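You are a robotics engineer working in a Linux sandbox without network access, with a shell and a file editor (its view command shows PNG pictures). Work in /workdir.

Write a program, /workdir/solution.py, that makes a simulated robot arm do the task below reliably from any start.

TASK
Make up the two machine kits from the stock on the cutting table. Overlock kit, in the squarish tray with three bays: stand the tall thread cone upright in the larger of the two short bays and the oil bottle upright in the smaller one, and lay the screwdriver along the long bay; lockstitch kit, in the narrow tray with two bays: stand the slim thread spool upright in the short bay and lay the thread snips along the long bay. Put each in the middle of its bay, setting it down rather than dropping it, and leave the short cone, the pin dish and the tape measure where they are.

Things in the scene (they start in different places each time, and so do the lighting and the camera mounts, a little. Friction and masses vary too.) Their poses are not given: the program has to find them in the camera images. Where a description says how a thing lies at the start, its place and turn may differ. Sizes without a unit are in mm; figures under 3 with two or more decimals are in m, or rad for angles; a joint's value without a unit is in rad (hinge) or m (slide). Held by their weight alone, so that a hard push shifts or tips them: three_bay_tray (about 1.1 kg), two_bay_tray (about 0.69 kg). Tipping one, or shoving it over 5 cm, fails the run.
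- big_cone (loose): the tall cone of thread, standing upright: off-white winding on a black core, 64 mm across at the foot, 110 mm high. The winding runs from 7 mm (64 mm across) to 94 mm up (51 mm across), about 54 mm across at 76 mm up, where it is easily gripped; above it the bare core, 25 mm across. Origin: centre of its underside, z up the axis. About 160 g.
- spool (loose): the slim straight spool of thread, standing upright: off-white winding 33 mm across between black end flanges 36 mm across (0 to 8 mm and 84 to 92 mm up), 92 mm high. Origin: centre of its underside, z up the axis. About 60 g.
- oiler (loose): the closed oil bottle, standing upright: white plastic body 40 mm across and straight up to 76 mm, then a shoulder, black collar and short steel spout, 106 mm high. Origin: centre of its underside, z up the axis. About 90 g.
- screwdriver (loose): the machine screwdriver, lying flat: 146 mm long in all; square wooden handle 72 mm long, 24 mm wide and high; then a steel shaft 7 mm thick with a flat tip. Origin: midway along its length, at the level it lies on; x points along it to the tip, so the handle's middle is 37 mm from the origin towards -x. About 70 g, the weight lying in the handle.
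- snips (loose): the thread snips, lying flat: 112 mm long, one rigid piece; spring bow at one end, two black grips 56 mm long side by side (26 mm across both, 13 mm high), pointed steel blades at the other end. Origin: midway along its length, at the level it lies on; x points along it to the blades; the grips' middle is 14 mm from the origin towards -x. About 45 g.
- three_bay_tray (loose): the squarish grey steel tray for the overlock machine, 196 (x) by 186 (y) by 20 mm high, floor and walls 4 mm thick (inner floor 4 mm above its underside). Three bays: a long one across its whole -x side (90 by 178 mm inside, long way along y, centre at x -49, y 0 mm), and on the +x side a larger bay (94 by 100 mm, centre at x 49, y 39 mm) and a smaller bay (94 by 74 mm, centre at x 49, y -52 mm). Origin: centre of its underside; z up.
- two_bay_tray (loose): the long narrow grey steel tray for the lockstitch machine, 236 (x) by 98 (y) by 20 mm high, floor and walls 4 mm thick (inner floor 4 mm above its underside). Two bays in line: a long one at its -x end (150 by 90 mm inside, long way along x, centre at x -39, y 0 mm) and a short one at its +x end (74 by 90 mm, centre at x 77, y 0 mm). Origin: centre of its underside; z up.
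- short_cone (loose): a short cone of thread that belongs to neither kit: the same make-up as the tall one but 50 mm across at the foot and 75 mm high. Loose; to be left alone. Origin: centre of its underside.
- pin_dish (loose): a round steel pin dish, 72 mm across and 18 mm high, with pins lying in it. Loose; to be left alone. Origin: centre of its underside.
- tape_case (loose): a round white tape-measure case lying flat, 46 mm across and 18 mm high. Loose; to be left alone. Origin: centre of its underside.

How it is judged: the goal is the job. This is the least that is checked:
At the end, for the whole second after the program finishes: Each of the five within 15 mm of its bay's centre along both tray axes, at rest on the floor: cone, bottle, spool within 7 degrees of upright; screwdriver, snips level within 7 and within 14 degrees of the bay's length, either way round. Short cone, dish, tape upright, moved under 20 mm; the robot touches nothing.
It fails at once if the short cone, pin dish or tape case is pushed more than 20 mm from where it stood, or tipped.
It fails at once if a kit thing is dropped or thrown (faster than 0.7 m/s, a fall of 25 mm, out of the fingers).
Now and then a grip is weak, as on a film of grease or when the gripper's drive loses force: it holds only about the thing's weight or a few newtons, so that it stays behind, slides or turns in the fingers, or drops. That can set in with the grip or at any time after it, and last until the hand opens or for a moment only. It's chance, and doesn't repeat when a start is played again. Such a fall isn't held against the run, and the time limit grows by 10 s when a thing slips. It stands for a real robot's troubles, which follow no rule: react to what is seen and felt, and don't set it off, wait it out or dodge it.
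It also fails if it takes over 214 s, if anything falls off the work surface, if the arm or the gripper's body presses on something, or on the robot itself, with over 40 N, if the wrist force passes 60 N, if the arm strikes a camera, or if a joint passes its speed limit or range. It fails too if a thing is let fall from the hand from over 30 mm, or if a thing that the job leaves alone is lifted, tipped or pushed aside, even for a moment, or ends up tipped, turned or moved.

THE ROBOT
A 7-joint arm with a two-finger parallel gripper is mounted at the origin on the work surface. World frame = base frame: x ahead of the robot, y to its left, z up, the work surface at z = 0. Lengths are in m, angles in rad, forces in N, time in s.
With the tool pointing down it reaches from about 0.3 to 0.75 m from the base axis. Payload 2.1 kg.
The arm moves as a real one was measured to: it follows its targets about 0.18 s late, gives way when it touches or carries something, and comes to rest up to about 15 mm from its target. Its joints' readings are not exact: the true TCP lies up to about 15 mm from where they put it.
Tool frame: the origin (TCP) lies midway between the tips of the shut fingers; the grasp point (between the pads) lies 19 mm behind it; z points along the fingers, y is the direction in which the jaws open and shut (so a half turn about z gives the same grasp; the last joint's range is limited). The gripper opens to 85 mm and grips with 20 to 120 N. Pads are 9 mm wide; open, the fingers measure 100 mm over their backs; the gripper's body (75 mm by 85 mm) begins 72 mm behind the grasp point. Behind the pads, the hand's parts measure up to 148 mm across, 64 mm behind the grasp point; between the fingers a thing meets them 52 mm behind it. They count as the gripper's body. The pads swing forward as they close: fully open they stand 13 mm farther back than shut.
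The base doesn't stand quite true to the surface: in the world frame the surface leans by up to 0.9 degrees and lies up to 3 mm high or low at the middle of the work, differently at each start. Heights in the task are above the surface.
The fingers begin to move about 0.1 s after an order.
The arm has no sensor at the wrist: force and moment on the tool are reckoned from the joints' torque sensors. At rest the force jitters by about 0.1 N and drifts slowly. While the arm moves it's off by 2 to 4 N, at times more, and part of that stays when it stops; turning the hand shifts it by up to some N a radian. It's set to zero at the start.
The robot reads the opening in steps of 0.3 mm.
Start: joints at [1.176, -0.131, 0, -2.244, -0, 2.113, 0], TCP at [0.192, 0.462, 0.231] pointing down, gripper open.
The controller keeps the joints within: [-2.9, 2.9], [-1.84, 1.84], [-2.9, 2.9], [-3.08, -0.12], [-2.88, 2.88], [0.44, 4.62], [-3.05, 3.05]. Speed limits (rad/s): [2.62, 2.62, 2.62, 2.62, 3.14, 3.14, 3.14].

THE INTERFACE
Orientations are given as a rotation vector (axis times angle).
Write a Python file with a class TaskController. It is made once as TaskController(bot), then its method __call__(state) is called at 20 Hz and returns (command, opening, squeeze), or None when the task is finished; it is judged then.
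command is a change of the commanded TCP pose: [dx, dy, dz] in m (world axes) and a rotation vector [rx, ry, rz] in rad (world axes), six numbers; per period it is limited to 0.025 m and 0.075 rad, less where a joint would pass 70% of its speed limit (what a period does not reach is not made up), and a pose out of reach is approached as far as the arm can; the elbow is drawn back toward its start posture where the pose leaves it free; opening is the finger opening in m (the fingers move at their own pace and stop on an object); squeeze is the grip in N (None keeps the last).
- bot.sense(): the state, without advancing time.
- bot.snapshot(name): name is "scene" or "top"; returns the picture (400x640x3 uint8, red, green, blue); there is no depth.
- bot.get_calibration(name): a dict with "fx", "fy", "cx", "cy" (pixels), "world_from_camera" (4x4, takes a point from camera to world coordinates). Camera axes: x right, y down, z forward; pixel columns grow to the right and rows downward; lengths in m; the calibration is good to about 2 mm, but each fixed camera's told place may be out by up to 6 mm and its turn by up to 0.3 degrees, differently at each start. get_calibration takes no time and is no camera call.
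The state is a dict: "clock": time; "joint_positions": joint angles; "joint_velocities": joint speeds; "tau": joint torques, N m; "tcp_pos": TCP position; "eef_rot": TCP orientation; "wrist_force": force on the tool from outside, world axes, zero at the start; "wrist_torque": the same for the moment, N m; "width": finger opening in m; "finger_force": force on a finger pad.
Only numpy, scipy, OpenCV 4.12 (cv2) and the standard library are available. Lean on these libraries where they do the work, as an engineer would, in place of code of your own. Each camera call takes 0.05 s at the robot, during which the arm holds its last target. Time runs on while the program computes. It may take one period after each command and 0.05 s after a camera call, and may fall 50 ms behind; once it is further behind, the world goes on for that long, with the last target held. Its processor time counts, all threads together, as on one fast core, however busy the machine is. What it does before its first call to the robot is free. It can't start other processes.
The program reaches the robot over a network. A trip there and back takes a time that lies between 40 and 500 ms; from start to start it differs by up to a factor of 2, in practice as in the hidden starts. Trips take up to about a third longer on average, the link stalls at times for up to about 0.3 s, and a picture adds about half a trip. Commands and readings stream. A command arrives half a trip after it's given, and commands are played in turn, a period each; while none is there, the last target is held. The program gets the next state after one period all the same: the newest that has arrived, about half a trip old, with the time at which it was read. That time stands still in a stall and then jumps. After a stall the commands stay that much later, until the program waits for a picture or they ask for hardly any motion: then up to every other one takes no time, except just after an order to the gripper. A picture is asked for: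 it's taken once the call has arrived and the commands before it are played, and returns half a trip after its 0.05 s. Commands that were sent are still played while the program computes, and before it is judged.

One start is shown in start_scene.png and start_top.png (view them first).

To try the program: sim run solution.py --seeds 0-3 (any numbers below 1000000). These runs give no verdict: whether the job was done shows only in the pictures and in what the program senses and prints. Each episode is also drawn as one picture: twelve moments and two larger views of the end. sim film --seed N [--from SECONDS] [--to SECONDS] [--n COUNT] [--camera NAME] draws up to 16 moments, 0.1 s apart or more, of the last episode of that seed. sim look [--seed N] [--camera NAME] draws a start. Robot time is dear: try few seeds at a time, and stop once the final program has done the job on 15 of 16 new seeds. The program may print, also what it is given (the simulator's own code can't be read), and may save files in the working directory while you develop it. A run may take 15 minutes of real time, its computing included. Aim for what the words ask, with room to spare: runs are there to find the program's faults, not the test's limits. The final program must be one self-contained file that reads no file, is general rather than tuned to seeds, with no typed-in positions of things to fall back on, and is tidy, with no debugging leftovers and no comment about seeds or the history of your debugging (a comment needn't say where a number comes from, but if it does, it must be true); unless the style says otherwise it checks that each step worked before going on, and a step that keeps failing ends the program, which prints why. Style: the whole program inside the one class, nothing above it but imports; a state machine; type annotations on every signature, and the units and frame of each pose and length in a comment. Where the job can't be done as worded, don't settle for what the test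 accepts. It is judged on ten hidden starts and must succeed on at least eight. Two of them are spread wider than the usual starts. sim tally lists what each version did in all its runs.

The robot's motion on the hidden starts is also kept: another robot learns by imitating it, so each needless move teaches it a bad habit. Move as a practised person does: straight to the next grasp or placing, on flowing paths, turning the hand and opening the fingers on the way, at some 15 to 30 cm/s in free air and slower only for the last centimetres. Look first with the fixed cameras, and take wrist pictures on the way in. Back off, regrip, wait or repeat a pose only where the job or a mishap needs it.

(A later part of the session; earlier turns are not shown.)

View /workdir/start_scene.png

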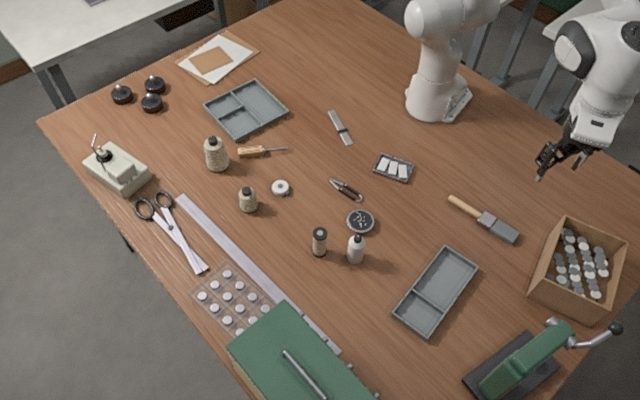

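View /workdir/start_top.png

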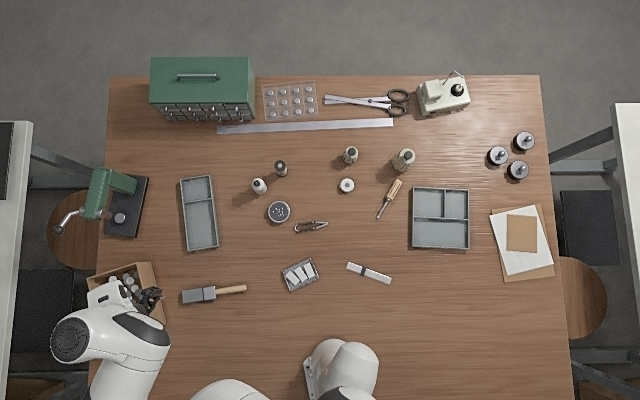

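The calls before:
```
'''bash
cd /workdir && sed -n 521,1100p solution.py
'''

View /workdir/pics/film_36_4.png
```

```text
                turn = step * self._vertex([match(-step)[0], score, match(step)[0]])
                rest = self._turn(z=turn) @ rest
            xy = self._slide(camera, xy, lift + (rest @ self._mark(thing))[2], shift)
        return score, xy, rest

    def _rate(self, thing: Thing, xy: Array, rest: Array, lift: float, reach: int,
              ground: tuple = WOOD) -> tuple[float, Array, Array]:
        """As _settle without turning, but the likeness is that in both pictures."""
        score, xy, rest = self._settle(thing, xy, rest, lift, (), ground)
        pose = self._on_table(xy, lift, rest, self.belief)
        other = self._match("scene", thing.parts, pose, thing.cue, reach, ground)[0]
        return 0.6 * score + 0.4 * other, xy, rest

    def _guesses(self, thing: Thing) -> list[tuple[float, Array, Array]]:
        """Rated places and orientations of a thing that rests on the table as it should."""
        is_tray = thing.cue == "rims"
        yaws = np.arange(12 if is_tray else 24) * np.pi / 12 if thing.turns else [0.0]
        count = 2 if is_tray else 9 if thing.turns else 5
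        guesses = []
        for xy, rest in self._candidates(thing, [self._turn(z=yaw) for yaw in yaws], 0.0, count):
            if thing.turns:
                _, xy, rest = self._settle(thing, xy, rest, 0.0, (0.08, 0.03)[:1 + is_tray])
            for turn in np.arange(4) * np.pi / 2 if is_tray else [0.0]:
                guesses.append(self._rate(thing, xy, self._turn(z=turn) @ rest, 0.0,
                                          10 if is_tray else 4))
        return guesses

    def _survey_table(self) -> list[str]:
        """Finds every thing in the two pictures; returns the names of those it can't find.

        The trays come first: they bring the two cameras into agreement. Within each group the
        things are shared out among the places so that their likenesses add up to the most.
        """
        for cue, turns in (("rims", True), ("all", False), ("all", True)):
            group = [t for t in self.things.values() if (t.cue, t.turns) == (cue, turns)]
            guesses = [(*guess, row) for row, t in enumerate(group) for guess in self._guesses(t)]
            places = fclusterdata([guess[1] for guess in guesses], 0.025, "distance")
            scores, best = np.zeros((len(group), len(guesses) + 1)), {}
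            for (score, xy, rest, row), place in zip(guesses, places):
                if score > max(scores[row, place], self.LEAST_LIKENESS):
                    scores[row, place], best[row, place] = score, (xy, rest)
            for row, place in zip(*linear_sum_assignment(scores, maximize=True)):
                if (row, place) in best:
                    self._adopt(group[row], *best[row, place], 0.0)
        return [name for name, thing in self.things.items() if not thing.found]

    def _adopt(self, thing: Thing, xy: Array, rest: Array, lift: float,
               ground: tuple = WOOD) -> None:
        """Takes a guess at a thing for true, and refines it from both pictures."""
        if thing.turns or rest[2, 2] < 0.5:
            _, xy, rest = self._settle(thing, xy, rest, lift, (0.03, 0.015), ground)
        self._put(thing, xy, lift, rest, 0.02)
        for camera in self.CAMERAS:
            self._sight_thing(camera, thing, ground)

    def _look(self, *cameras: str) -> bool:
        """Takes pictures and refines the arm's calibration; true if the gripper was seen."""
        states = {}
        for camera in cameras:
            self.pictures[camera] = self._digest(self.bot.snapshot(camera))
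            states[camera] = self.state = self.bot.sense()
        before = self._misreading()
        seen = [self._sight_arm(camera, states[camera]) for camera in cameras]
        self.aim = self._nudge(self.aim, self._misreading() - before)
        self.trail.extend([(self.aim, self.trim)] * self.trail.maxlen)
        return seen[-1]

    def _in_view(self, camera: str, point: Array) -> bool:
        """Whether the arm leaves a camera's sight of a point (m, world) free."""
        joints = np.array(self._frames(self.state["joint_positions"]))[[1, 3, 4, 6, 7], :3, 3]
        arm = np.linspace(joints[:-1], joints[1:], 6).reshape(-1, 3) - point
        ray = self.lenses[camera]["world_from_camera"][:3, 3] - point
        ray /= np.linalg.norm(ray)
        return bool(np.linalg.norm(arm - np.outer(np.maximum(arm @ ray, 0), ray), axis=1).min() > 0.1)

    def _ground(self, xy: Array) -> tuple[tuple, float]:
        """The colour and the height (m above the table) of what a thing at xy (m, world) is on."""
        for tray in (t for t in self.things.values() if t.cue == "rims"):
            local = self._apply(np.linalg.inv(self._thing_pose(tray)), (*xy, 0))
            if np.all(np.abs(local[:2]) < tray.parts[0][0].max(0)[:2]):
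                return self.GREY, self.FLOOR
        return self.WOOD, 0.0

    def _confirm(self, thing: Thing, cameras: Any) -> bool:
        """Whether a camera shows a thing about where it is believed to be; if so, refines that."""
        start = self._thing_pose(thing)[:2, 3]
        ground = self.WOOD if thing.cue == "rims" else self._ground(start)[0]
        steps = (0.08, 0.04) if thing.turns or thing.rest[2, 2] < 0.5 else ()
        for camera in cameras:
            score, xy, rest = self._settle(thing, start, thing.rest, thing.lift, steps, ground, camera)
            if score > self.SURE_LIKENESS:
                self._put(thing, xy, thing.lift, rest, 0.003)
                return self._sight_thing(camera, thing, ground)
        return False

    def _refind(self, thing: Thing) -> bool:
        """Looks everywhere for a thing that has fallen or been knocked, upright or on its side."""
        spins = [self._turn(z=yaw) for yaw in np.arange(24) * np.pi / 12]
        ways = [(spins, 0.0)]  # orientations, and the height (m) of its origin above the ground
        if not thing.turns:
            taper = 0.075 if thing.name == "big_cone" else 0.0
            lying = [spin @ self._turn(y=np.pi / 2 + taper) for spin in spins]
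            ways = [([np.eye(3)], 0.0), (lying, thing.bulk[0][4] / 1000)]
        others = np.array([self._middle(t) for t in self.things.values()
                           if t is not thing and t.cue == "all"])
        changed = np.linalg.norm(cv2.blur(self.pictures["top"] - self.first_picture, (3, 3)), axis=2)
        changed = cv2.blur(changed, (9, 9)) > 0.12
        guesses = []
        for (rests, rise), ground in product(ways, (self.WOOD, self.GREY)):
            for xy, rest in self._candidates(thing, rests, rise, 7, ground, changed):
                middle = self._apply(self._pose(rest, (*xy, rise)), self._mark(thing))
                under, floor = self._ground(middle[:2])
                if np.hypot(*(others - middle)[:, :2].T).min() > 0.02:
                    steps = (0.1, 0.05) if len(rests) > 1 else ()
                    _, xy, rest = self._settle(thing, xy, rest, rise + floor, steps, under)
                    guesses.append((*self._rate(thing, xy, rest, rise + floor, 4, under),
                                    rise + floor, under))
        score, *guess = max(guesses, key=lambda g: g[0], default=(0.0,))
        if score > self.LEAST_LIKENESS:
            self._adopt(thing, *guess)
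        return score > self.LEAST_LIKENESS

    def _middle(self, thing: Thing) -> Array:
        return self._apply(self._thing_pose(thing), self._mark(thing))

    def _in_bay(self, thing: Thing) -> bool:
        """Whether a thing is believed to be well placed."""
        tray, centre, direction = self.BAYS[thing.name]
        pose = np.linalg.inv(self._thing_pose(self.things[tray])) @ self._thing_pose(thing)
        askew = abs(np.sin(np.arctan2(pose[1, 0], pose[0, 0]) - direction)) if thing.turns else 0
        return bool(np.abs(pose[:2, 3] - centre).max() < 0.009 and pose[2, 2] > 0.9 and askew < 0.15)

    # ------------------------------------------------------------------ planning

    def _columns(self, thing: Thing, pose: Optional[Array] = None) -> Array:
        """What to keep clear of: rows of (x0, y0, x1, y1, radius, top) in m, world frame."""
        pose = self._thing_pose(thing) if pose is None else pose
        bulk = np.array(thing.bulk) / 1000
        if pose[2, 2] < 0.5:  # fallen over
            radius = bulk[0, 4]
            ends = self._apply(pose, [(0, 0, 0.01), (0, 0, bulk[-1, 5] - 0.02)])
            return np.array([(*ends[:, :2].ravel(), radius, pose[2, 3] + radius)])
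        ends = bulk[:, :4].reshape(-1, 2) @ pose[:2, :2].T + pose[:2, 3]
        return np.c_[ends.reshape(-1, 4), bulk[:, 4], bulk[:, 5] + pose[2, 3]]

    def _surroundings(self, but: Optional[Thing] = None) -> Array:
        return np.vstack([self._columns(t) for t in self.things.values() if t is not but])

    @staticmethod
    def _gaps(poses: Any, balls: Array, columns: Array) -> Array:
        """The least distance (m) from balls that ride on each pose to each column."""
        poses = np.asarray(poses)
        x, y, z = (np.einsum("nij,bj->inb", poses[:, :3, :3], balls[:, :3])
                   + poses[:, :3, 3].T[..., None]).astype(np.float32)[..., None]
        x0, y0, x1, y1, radius, top = columns.T.astype(np.float32)
        x, y, dx, dy = x - x0, y - y0, x1 - x0, y1 - y0
        along = np.clip((x * dx + y * dy) / (dx * dx + dy * dy + 1e-9), 0, 1)
        beside = np.sqrt((x - along * dx) ** 2 + (y - along * dy) ** 2) - radius
        above = z - top
        corner = np.sqrt(beside * beside + above * above)
        distance = np.where(np.minimum(beside, above) > 0, corner, np.maximum(beside, above))
        return (distance - balls[:, 3:]).min(axis=1)

    def _crowding(self, tools: Array, opening: float, other: Thing,
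                  pose: Optional[Array] = None) -> Array:
        """What being near another thing costs the hand at each tool pose, in m of travel."""
        columns = self._columns(other, pose)
        if self._gaps(tools[:1], np.zeros((1, 4)), columns).min() > 0.2:
            return np.zeros(len(tools))
        gap = self._gaps(tools, self._hand_balls(opening), columns).min(axis=1)
        room = 0.012 if other.cue == "rims" else 0.021
        return 0.25 * (np.maximum(room - gap, 0) / 0.012) ** 3

    def _grips(self, thing: Thing) -> list[tuple[Array, float]]:
        """Ways to hold a thing: the tool's pose in the thing's frame, and its cost (m of travel)."""
        point, down = np.array(self.GRIPS[thing.name][0]), self._turn(x=np.pi)
        if thing.turns:  # held off-centre or aslant only to get away from a neighbour
            slants = ((0, 0), (0, -0.3), (0, 0.3), (-0.12, 0), (0.12, 0))
            return [(self._pose(self._turn(roll, lean) @ self._turn(z=half) @ down,
                                point + (shift, 0, 0.003 * abs(lean) + 0.022 * abs(roll))),
                     1.5 * abs(lean) + 4 * abs(roll) + 700 * shift ** 2)
                    for half, (roll, lean), shift
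                    in product((0, np.pi), slants, (0, -0.01, 0.01, -0.02, 0.02))]
        if thing.rest[2, 2] > 0.5:  # held leaning only where that is needed to reach far
            ways = [(yaw, 0.0, 0.0) for yaw in np.arange(24) * np.pi / 12]
            ways += product(np.arange(12) * np.pi / 6, [0.3], (0.0, np.pi))
        else:  # on its side, with its -x up: held aslant, so that it can be stood up again
            ways = product([np.pi], (0.8, 1.05), (0.0, np.pi))
        turns = [(self._turn(z=yaw) @ self._turn(y=lean) @ self._turn(z=half) @ down, lean)
                 for yaw, lean, half in ways]
        return [(self._pose(turn, point + 0.015 * (turn[:, 2] + (0, 0, 1))), lean)
                for turn, lean in turns]

    def _seats(self, thing: Thing) -> list[Array]:
        """The poses (tray frame) in which a thing may be set down."""
        _, centre, direction = self.BAYS[thing.name]
        count = 2 if thing.turns else 24
        return [self._pose(self._turn(z=direction + 2 * np.pi * i / count), (*centre, self.FLOOR))
                for i in range(count)]

    def _tray_pose(self, thing: Thing) -> Array:
        return self._thing_pose(self.things[self.BAYS[thing.name][0]])

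    def _opening(self, thing: Thing) -> float:
        return min(self.GRIPS[thing.name][1] + (0.024 if thing.turns else 0.03), 0.085)

    def _best_order(self, todo: list[Thing]) -> list[Thing]:
        """The order with the least travel that leaves room for the hand at each pick and place."""
        goals = {t: self._tray_pose(t) @ self._seats(t)[0] for t in todo}
        places = {t: self._thing_pose(t) for t in todo}
        picks, puts = {}, {}  # costs by thing, then by the other thing in the way and by option
        for thing in todo:
            grips, costs = map(np.array, zip(*self._grips(thing)))
            opening = self._opening(thing)
            picks[thing] = {t: self._crowding(places[thing] @ grips, opening, t)
                            for t in self.things.values() if t is not thing} | {None: costs}
            tools = self._tray_pose(thing) @ np.array(self._seats(thing)) @ grips[0]
            puts[thing] = {t: self._crowding(tools, opening, t, goals[t]) for t in todo}

        def cost(order: tuple) -> float:
            total, here = 0.15 * order[0].turns, self.aim[:2, 3]
            for i, thing in enumerate(order):
                total += np.min(sum(c for t, c in picks[thing].items() if t not in order[:i]))
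                total += 2 * np.min(sum(puts[thing][t] for t in order[:i]))
                total += np.linalg.norm(places[thing][:2, 3] - here)
                here = goals[thing][:2, 3]
            return float(total)

        return list(min(permutations(todo), key=cost))

    def _track(self, joints: Array, pose: Array, drift: float = 0.031) -> Array:
        """The joints after a small step to a tool pose, as the robot's controller moves them."""
        frames = self._frames(joints)
        jacobian = self._jacobian(frames, frames[7][:3, 3])
        inverse = jacobian.T @ np.linalg.inv(jacobian @ jacobian.T + 1e-4 * np.eye(6))
        homeward = drift * (self.home - joints) * (0, 1, 1, 1, 1, 1, 0)
        return joints + homeward + inverse @ (self._offset(pose, frames[7]) - jacobian @ homeward)

    def _joints_at(self, joints: Array, start: Array, goal: Array) -> Optional[Array]:
        """The joints after a direct move between tool poses; None if they can't follow it."""
        low, high = np.array(self.JOINT_RANGE).T
        move = self._offset(goal, start)
        if np.linalg.norm(move[3:]) > 2.9:
            return None
        for share in np.minimum(np.arange(1, 33) / 20, 1):
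            joints = self._track(joints, self._nudge(start, share * move), 0.06)
            if np.any(joints < low + 0.2) or np.any(joints > high - 0.2):
                return None
        missed = np.linalg.norm(self._frames(joints)[7][:3, 3] - goal[:3, 3])
        return joints if missed < 0.003 else None

    def _best_job(self, thing: Thing) -> Optional[Job]:
< truncated lines 253-311 >
...olumns: Array, rise: Optional[float],
               drop: float) -> Array:
        """The shortest arc to a goal, rising and dropping at least as told, that clears all."""
        table = min(self._on_table(p[:2, 3], 0, np.eye(3), self.belief)[2, 3] for p in (self.aim, goal))
        columns = np.vstack([columns, (0, 0, 0, 0, 2, table)])
        span = np.linalg.norm((goal - self.aim)[:2, 3])
        bulge = float(np.clip(0.25 * span, 0.02, 0.08))
        at_ends = np.maximum(self._gaps([self.aim, goal], balls, columns), 0) - 0.002
        more = np.arange(8) * 0.02
        for extra_rise, extra_drop in sorted(product([0] if rise is None else more, more), key=sum):
            shape = (None if rise is None else rise + extra_rise, drop + extra_drop, bulge)
            poses = self._arc(goal, *shape, 20)[5:-5]
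            aside = np.linalg.norm(poses[:, None, :2, 3] - [self.aim[:2, 3], goal[:2, 3]], axis=2)
            wanted = np.minimum((at_ends + 0.5 * aside[..., None]).min(axis=1), 0.02)
            if np.all(self._gaps(poses, balls, columns) >= wanted):
                break
        return self._arc(goal, *shape, 120)

    def _pace(self, path: Array, end_speed: float, top_speed: float = SPEED) -> Array:
        """A path's poses one period apart: brisk, but gentle at its start and at its end."""
        steps = np.diff(path[:, :3, 3], axis=0)
        turns = Rotation.from_matrix(path[:, :3, :3])
        length = np.maximum(np.linalg.norm(steps, axis=1), 1e-7)
        along = np.r_[0, np.cumsum(length)]
        bend = np.linalg.norm(np.diff(steps / length[:, None], axis=0), axis=1) / length[1:]
        speed = np.minimum(top_speed, end_speed + 3.0 * (along[-1] - along))
        speed[1:-1] = np.minimum(speed[1:-1], np.sqrt(1.0 / (bend * (length[:-1] > 1e-6) + 1e-6)))
        speed[1:] = np.minimum(speed[1:], self.TURN_RATE * length
                               / ((turns[1:] * turns[:-1].inv()).magnitude() + 1e-9))
        speed[0] = 0.02
        speed = np.sqrt(np.min(speed ** 2 + 2 * self.ACCELERATION * np.abs(along[:, None] - along),
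                               axis=1))
        clock = np.r_[0, np.cumsum(2 * length / (speed[1:] + speed[:-1]))]
        ticks = np.linspace(0, clock[-1], int(np.ceil(clock[-1] / self.PERIOD)) + 1)[1:]
        poses = np.tile(np.eye(4), (len(ticks), 1, 1))
        poses[:, :3, :3] = Slerp(clock, turns)(ticks).as_matrix()
        poses[:, :3, 3] = np.array([np.interp(ticks, clock, axis) for axis in path[:, :3, 3].T]).T
        return poses

    # ------------------------------------------------------------------ moving

    @staticmethod
    def _offset(pose: Array, origin: Array) -> Array:
        """The shift (m) and rotation vector (rad), world axes, from one pose to another."""
        turn = Rotation.from_matrix(pose[:3, :3] @ origin[:3, :3].T).as_rotvec()
        return np.r_[pose[:3, 3] - origin[:3, 3], turn]

    def _nudge(self, pose: Array, offset: Any) -> Array:
        return self._pose(self._turn(*offset[3:]) @ pose[:3, :3], pose[:3, 3] + offset[:3])

    def _raised(self, pose: Array, height: float) -> Array:
        return self._nudge(pose, np.array([0, 0, height, 0, 0, 0]))

    def _misreading(self) -> Array:
        """The offset from the tool's pose as the robot reads it to its true pose, at the aim."""
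        return self._offset(self._frames(self.joints + self.belief[self.JOINT_SLOT])[7],
                            self._frames(self.joints)[7])

    def _tool(self) -> Array:
        """The tool's pose as last measured."""
        return self._frames(self.state["joint_positions"] + self.belief[self.JOINT_SLOT])[7]

    def _learn_trim(self) -> None:
        """Compares the tool with the nearest point of its recent aims, and trims what is left over.

        The height is not trimmed, so that touching down does not wind the trim up.
        """
        aims = np.array([aim[:3, 3] for aim, _ in self.trail])
        tool, steps = self._tool(), np.diff(aims, axis=0)
        share = np.clip(np.sum((tool[:3, 3] - aims[:-1]) * steps, axis=1)
                        / (np.sum(steps ** 2, axis=1) + 1e-12), 0, 1)
        errors = aims[:-1] + share[:, None] * steps - tool[:3, 3]
        i = int(np.argmin(np.linalg.norm(errors, axis=1) + 2e-4 * np.abs(np.arange(len(steps)) - 7)))
        (aim, trim), (next_aim, _) = self.trail[i], self.trail[i + 1]
        step = self._offset(next_aim, aim)
        error = self._offset(aim, tool) + share[i] * step
        crossing = (np.hypot(*step[:2]) + 0.1 * np.linalg.norm(step[3:])) / self.PERIOD
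        wanted = (trim + error) * (1, 1, 0, 1, 1, 1) / (1 + (crossing / 0.03) ** 2)
        self.trim = np.clip(self.trim + 0.2 * (wanted - self.trim), -self.MOST_TRIM, self.MOST_TRIM)

    def _command(self, aim: Array) -> Command:
        """One period's command towards a tool pose, allowing for misreading, friction and trim."""
        if self.state["clock"] > self.last_clock:
            self.last_clock = self.state["clock"]
            self.forces.append(self.state["wrist_force"][2])
            self._learn_trim()
        read = self._nudge(aim, -self._misreading())
        joints = self._track(self.joints, read)
        self.drag = np.clip(self.drag + np.clip((joints - self.joints) / 0.002, -0.5, 0.5), -1, 1)
        rates = (joints - self.joints) / self.PERIOD
        self.aim, self.joints = aim, joints
        self.trail.append((aim, self.trim))
        frames = self._frames(joints)
        flange = self._jacobian(frames, self._apply(frames[6], (0, 0, 0.107)))
        stiffness = np.diag(self.JOINT_STIFFNESS) + flange.T * self.FLANGE_STIFFNESS @ flange
        damping = np.diag(self.JOINT_DAMPING) + flange.T * self.FLANGE_DAMPING @ flange
        behind = np.linalg.solve(stiffness, self.drag * self.FRICTION + damping @ rates)
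        lead = self._jacobian(frames, frames[7][:3, 3]) @ (behind - self.LAG * rates)
        change = self._offset(self._nudge(read, lead + self.trim), self.sent)
        change /= max(1, np.linalg.norm(change[:3]) / 0.024, np.linalg.norm(change[3:]) / 0.072)
        self.sent = self._nudge(self.sent, change)
        return change, self.opening, self.SQUEEZE

    def _push(self) -> float:
        """How much harder (N) the tool is pushed up now than about a second ago."""
        forces = list(self.forces)
        return float(np.mean(forces[-2:]) - np.median(forces[:10]))

    def _follow(self, poses: Any, stop: Callable[[], bool] = lambda: False) -> Steps:
        """Sends a pose a period, slower if a joint would race; false if `stop` cut it short."""
        for pose in poses:
            start, move = self.aim, self._offset(pose, self.aim)
            ahead = self._track(self.joints, self._nudge(pose, -self._misreading()))
            count = int(np.clip(np.abs(ahead - self.joints).max() / 0.075 + 1, 1, 4))
            for i in range(count):
                if stop():
                    return False
                yield self._command(self._nudge(start, move * (i + 1) / count))
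        return True

    def _wait(self, until: Callable[[], bool], seconds: float) -> Steps:
        """Holds the aim until a condition is met; false if the time ran out first."""
        return not (yield from self._follow([self.aim] * int(seconds / self.PERIOD), until))

    def _line(self, goal: Array, end_speed: float, top_speed: float = SPEED) -> Array:
        """Poses, one period apart, straight to a goal; speeds in m/s."""
        move = self._offset(goal, self.aim)
        return self._pace(np.array([self._nudge(self.aim, share * move)
                                    for share in np.linspace(0, 1, 30)]), end_speed, top_speed)

    def _brake(self) -> Steps:
        step = self._offset(self.trail[-1][0], self.trail[-2][0])
        for share in (0.7, 0.4, 0.15):
            yield self._command(self._nudge(self.aim, share * step))

    def _bumped(self) -> bool:
        return self._push() > 12

    def _way_out(self) -> Optional[float]:
        """How far (m) the hand must rise to clear what is between the fingers; None if nothing is."""
        columns = self._surroundings()
        near = columns[self._gaps([self.aim], np.array([(0, 0, 0, 0.03)]), columns)[0] < 0]
        return max(near[:, 5].max() + 0.008 - self.aim[2, 3], 0.0) if len(near) else None

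    def _ease_off(self) -> Steps:
        """Takes the aim back up if the tool has been stopped well above it, so as not to press."""
        excess = self._tool()[2, 3] - self.aim[2, 3]
        if excess > 0.007:
            yield from self._follow(self._line(self._raised(self.aim, excess - 0.003), 0.1))

    def _open(self) -> Steps:
        """Opens the fingers, looking at the hand meanwhile; false if they stay shut."""
        width, self.opening = self.state["width"], self.job.opening
        yield self._command(self.aim)
        self._look("scene")
        wanted = min(max(width, self.job.width) + 0.004, self.opening - 0.002)
        return (yield from self._wait(lambda: self.state["width"] > wanted, 1.5))

    def _slipping(self) -> bool:
        return (abs(self.state["width"] - self.job.width) > 0.003
                or self.state["finger_force"] < 8)

    def _lost(self) -> bool:
        return self.state["width"] < 0.002

    def _take_to(self, goal: Array, hang: float, stop: Callable[[], bool]) -> Steps:
        """Carries the load to just above a tool pose, allowing for it to hang `hang` m lower."""
        thing, grip = self.job.thing, np.linalg.inv(self.job.grip)
        load = np.array([(*self._apply(grip, (x, y, z)), r)
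                         for x0, y0, x1, y1, r, top in np.array(thing.bulk) / 1000
                         for x, y in np.linspace((x0, y0), (x1, y1), 5 if thing.turns else 1)
                         for z in ((r,) if thing.turns else (r, max(top - r, r)))])
        sagging = load - (*goal[2, :3] * hang, 0)
        balls = np.vstack([self._hand_balls(self.job.width), load, sagging])
        path = self._route(self._raised(goal, hang + 0.002), balls, self._surroundings(but=thing),
                           hang if hang else self._way_out(), 0.005 if hang else 0.03)
        return (yield from self._follow(self._pace(path, 0.02), stop))

    def _set_down(self, goal: Array) -> Steps:
        """Lowers the load until it rests on something; `goal` is the tool's pose when it should."""
        def resting() -> bool:
            frames, height = self._frames(self.state["joint_positions"]), self._tool()[2, 3]
            sinking = -self._jacobian(frames, frames[7][:3, 3])[2] @ self.state["joint_velocities"]
            firmly = self._push() > (7.0 if height > goal[2, 3] + 0.008 else 1.5)
            return self._lost() or (firmly and abs(sinking) < 0.01 and height > self.aim[2, 3] + 0.002)

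        # A weak grip lets the load slide up unfelt; it is on the floor by the last depth anyway.
        for depth, speed in ((-0.002, 0.035), (0.005, 0.02), (0.009, 0.02)):
            target = self._raised(goal, -depth)
            if target[2, 3] < self.aim[2, 3] - 0.001:
                if not (yield from self._follow(self._line(target, 0.02, speed), resting)):
                    break
            if depth > 0 and (yield from self._wait(resting, 0.4)):
                break
        yield from self._ease_off()

    # ------------------------------------------------------------------ the state machine

    def __init__(self, bot: Any) -> None:
        cv2.setNumThreads(1)
        self.bot = bot
        self.things = self._make_things()
        self.belief = np.zeros(self.THING_SLOT + 2 * len(self.things))
        self.doubt = np.diag(np.r_[self.PRIOR, np.ones(2 * len(self.things))] ** 2)
        self.lenses = {camera: bot.get_calibration(camera) for camera in self.CAMERAS}
        self.pictures: dict[str, Array] = {}  # the latest of each camera, as tones
        self.first_picture = np.zeros(0)  # the top camera's
        self.state = bot.sense()
        self.last_clock = self.state["clock"]

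        self.home = np.array(self.state["joint_positions"])
        self.joints = self.home.copy()  # the joints that go with the aim
        self.aim = self._tool()  # where the tool is meant to be
        self.sent = self.aim.copy()  # the robot's own target
        self.opening = 0.085  # m, as ordered
        self.drag = np.zeros(7)  # which way each joint last slid, -1 to 1
        self.trim = np.zeros(6)  # m and rad, world axes
        self.trail = deque([(self.aim, self.trim)] * 16, maxlen=16)
        self.forces = deque([0.0] * 24, maxlen=24)  # N, upward, the latest last

        self.queue: list[TaskController.Thing] = []
        self.job: Optional[TaskController.Job] = None
        self.unchecked: list[TaskController.Thing] = []  # set down, but not yet seen in place
        self.amiss = False  # whether one of those was not seen where it should have been
        self.hand_seen = False  # whether the hand has been sighted over the stock
        self.phase = self.Phase.SURVEY
        self.steps = self._run()

    def __call__(self, state: dict) -> Optional[Command]:
        self.state = state
        return next(self.steps, None)

    def _run(self) -> Steps:
        phase = self.Phase
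        handlers = {phase.SURVEY: self._survey, phase.CHOOSE: self._choose, phase.REACH: self._reach,
                    phase.GRIP: self._grip, phase.CARRY: self._carry, phase.RELEASE: self._release,
                    phase.INSPECT: self._inspect, phase.SEARCH: self._search}
        while self.phase in handlers:
            outcome = handlers[self.phase]()
            self.phase = outcome if isinstance(outcome, phase) else (yield from outcome)

    def _fail(self, why: str) -> Phase:
        print(f"Giving up: {why}.")
        return self.Phase.FAILED

    def _survey(self) -> Phase:
        for _ in range(3):
            for camera in self.CAMERAS:
                self.pictures[camera] = self._digest(self.bot.snapshot(camera))
            missing = self._survey_table()
            if not missing:
                for camera in self.CAMERAS:
                    self._sight_arm(camera, self.state)
                self.first_picture, self.aim = self.pictures["top"], self._tool()
                self.trail.extend([(self.aim, self.trim)] * self.trail.maxlen)
                return self.Phase.CHOOSE
        return self._fail(f"can't find {', '.join(missing)}")

    def _choose(self) -> Phase:
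        todo = [self.things[name] for name in self.BAYS if not self.things[name].placed]
        if set(todo) != set(self.queue):
            self.queue = self._best_order(todo)
        thing = self.queue.pop(0)
        thing.tries += 1
        if thing.tries > self.MOST_TRIES:
            return self._fail(f"{self.MOST_TRIES} tries did not get the {thing.name} into its bay")
        self.job = self._best_job(thing)
        return self.Phase.REACH if self.job else self._fail(f"the {thing.name} is out of reach")

    def _reach(self) -> Steps:
```

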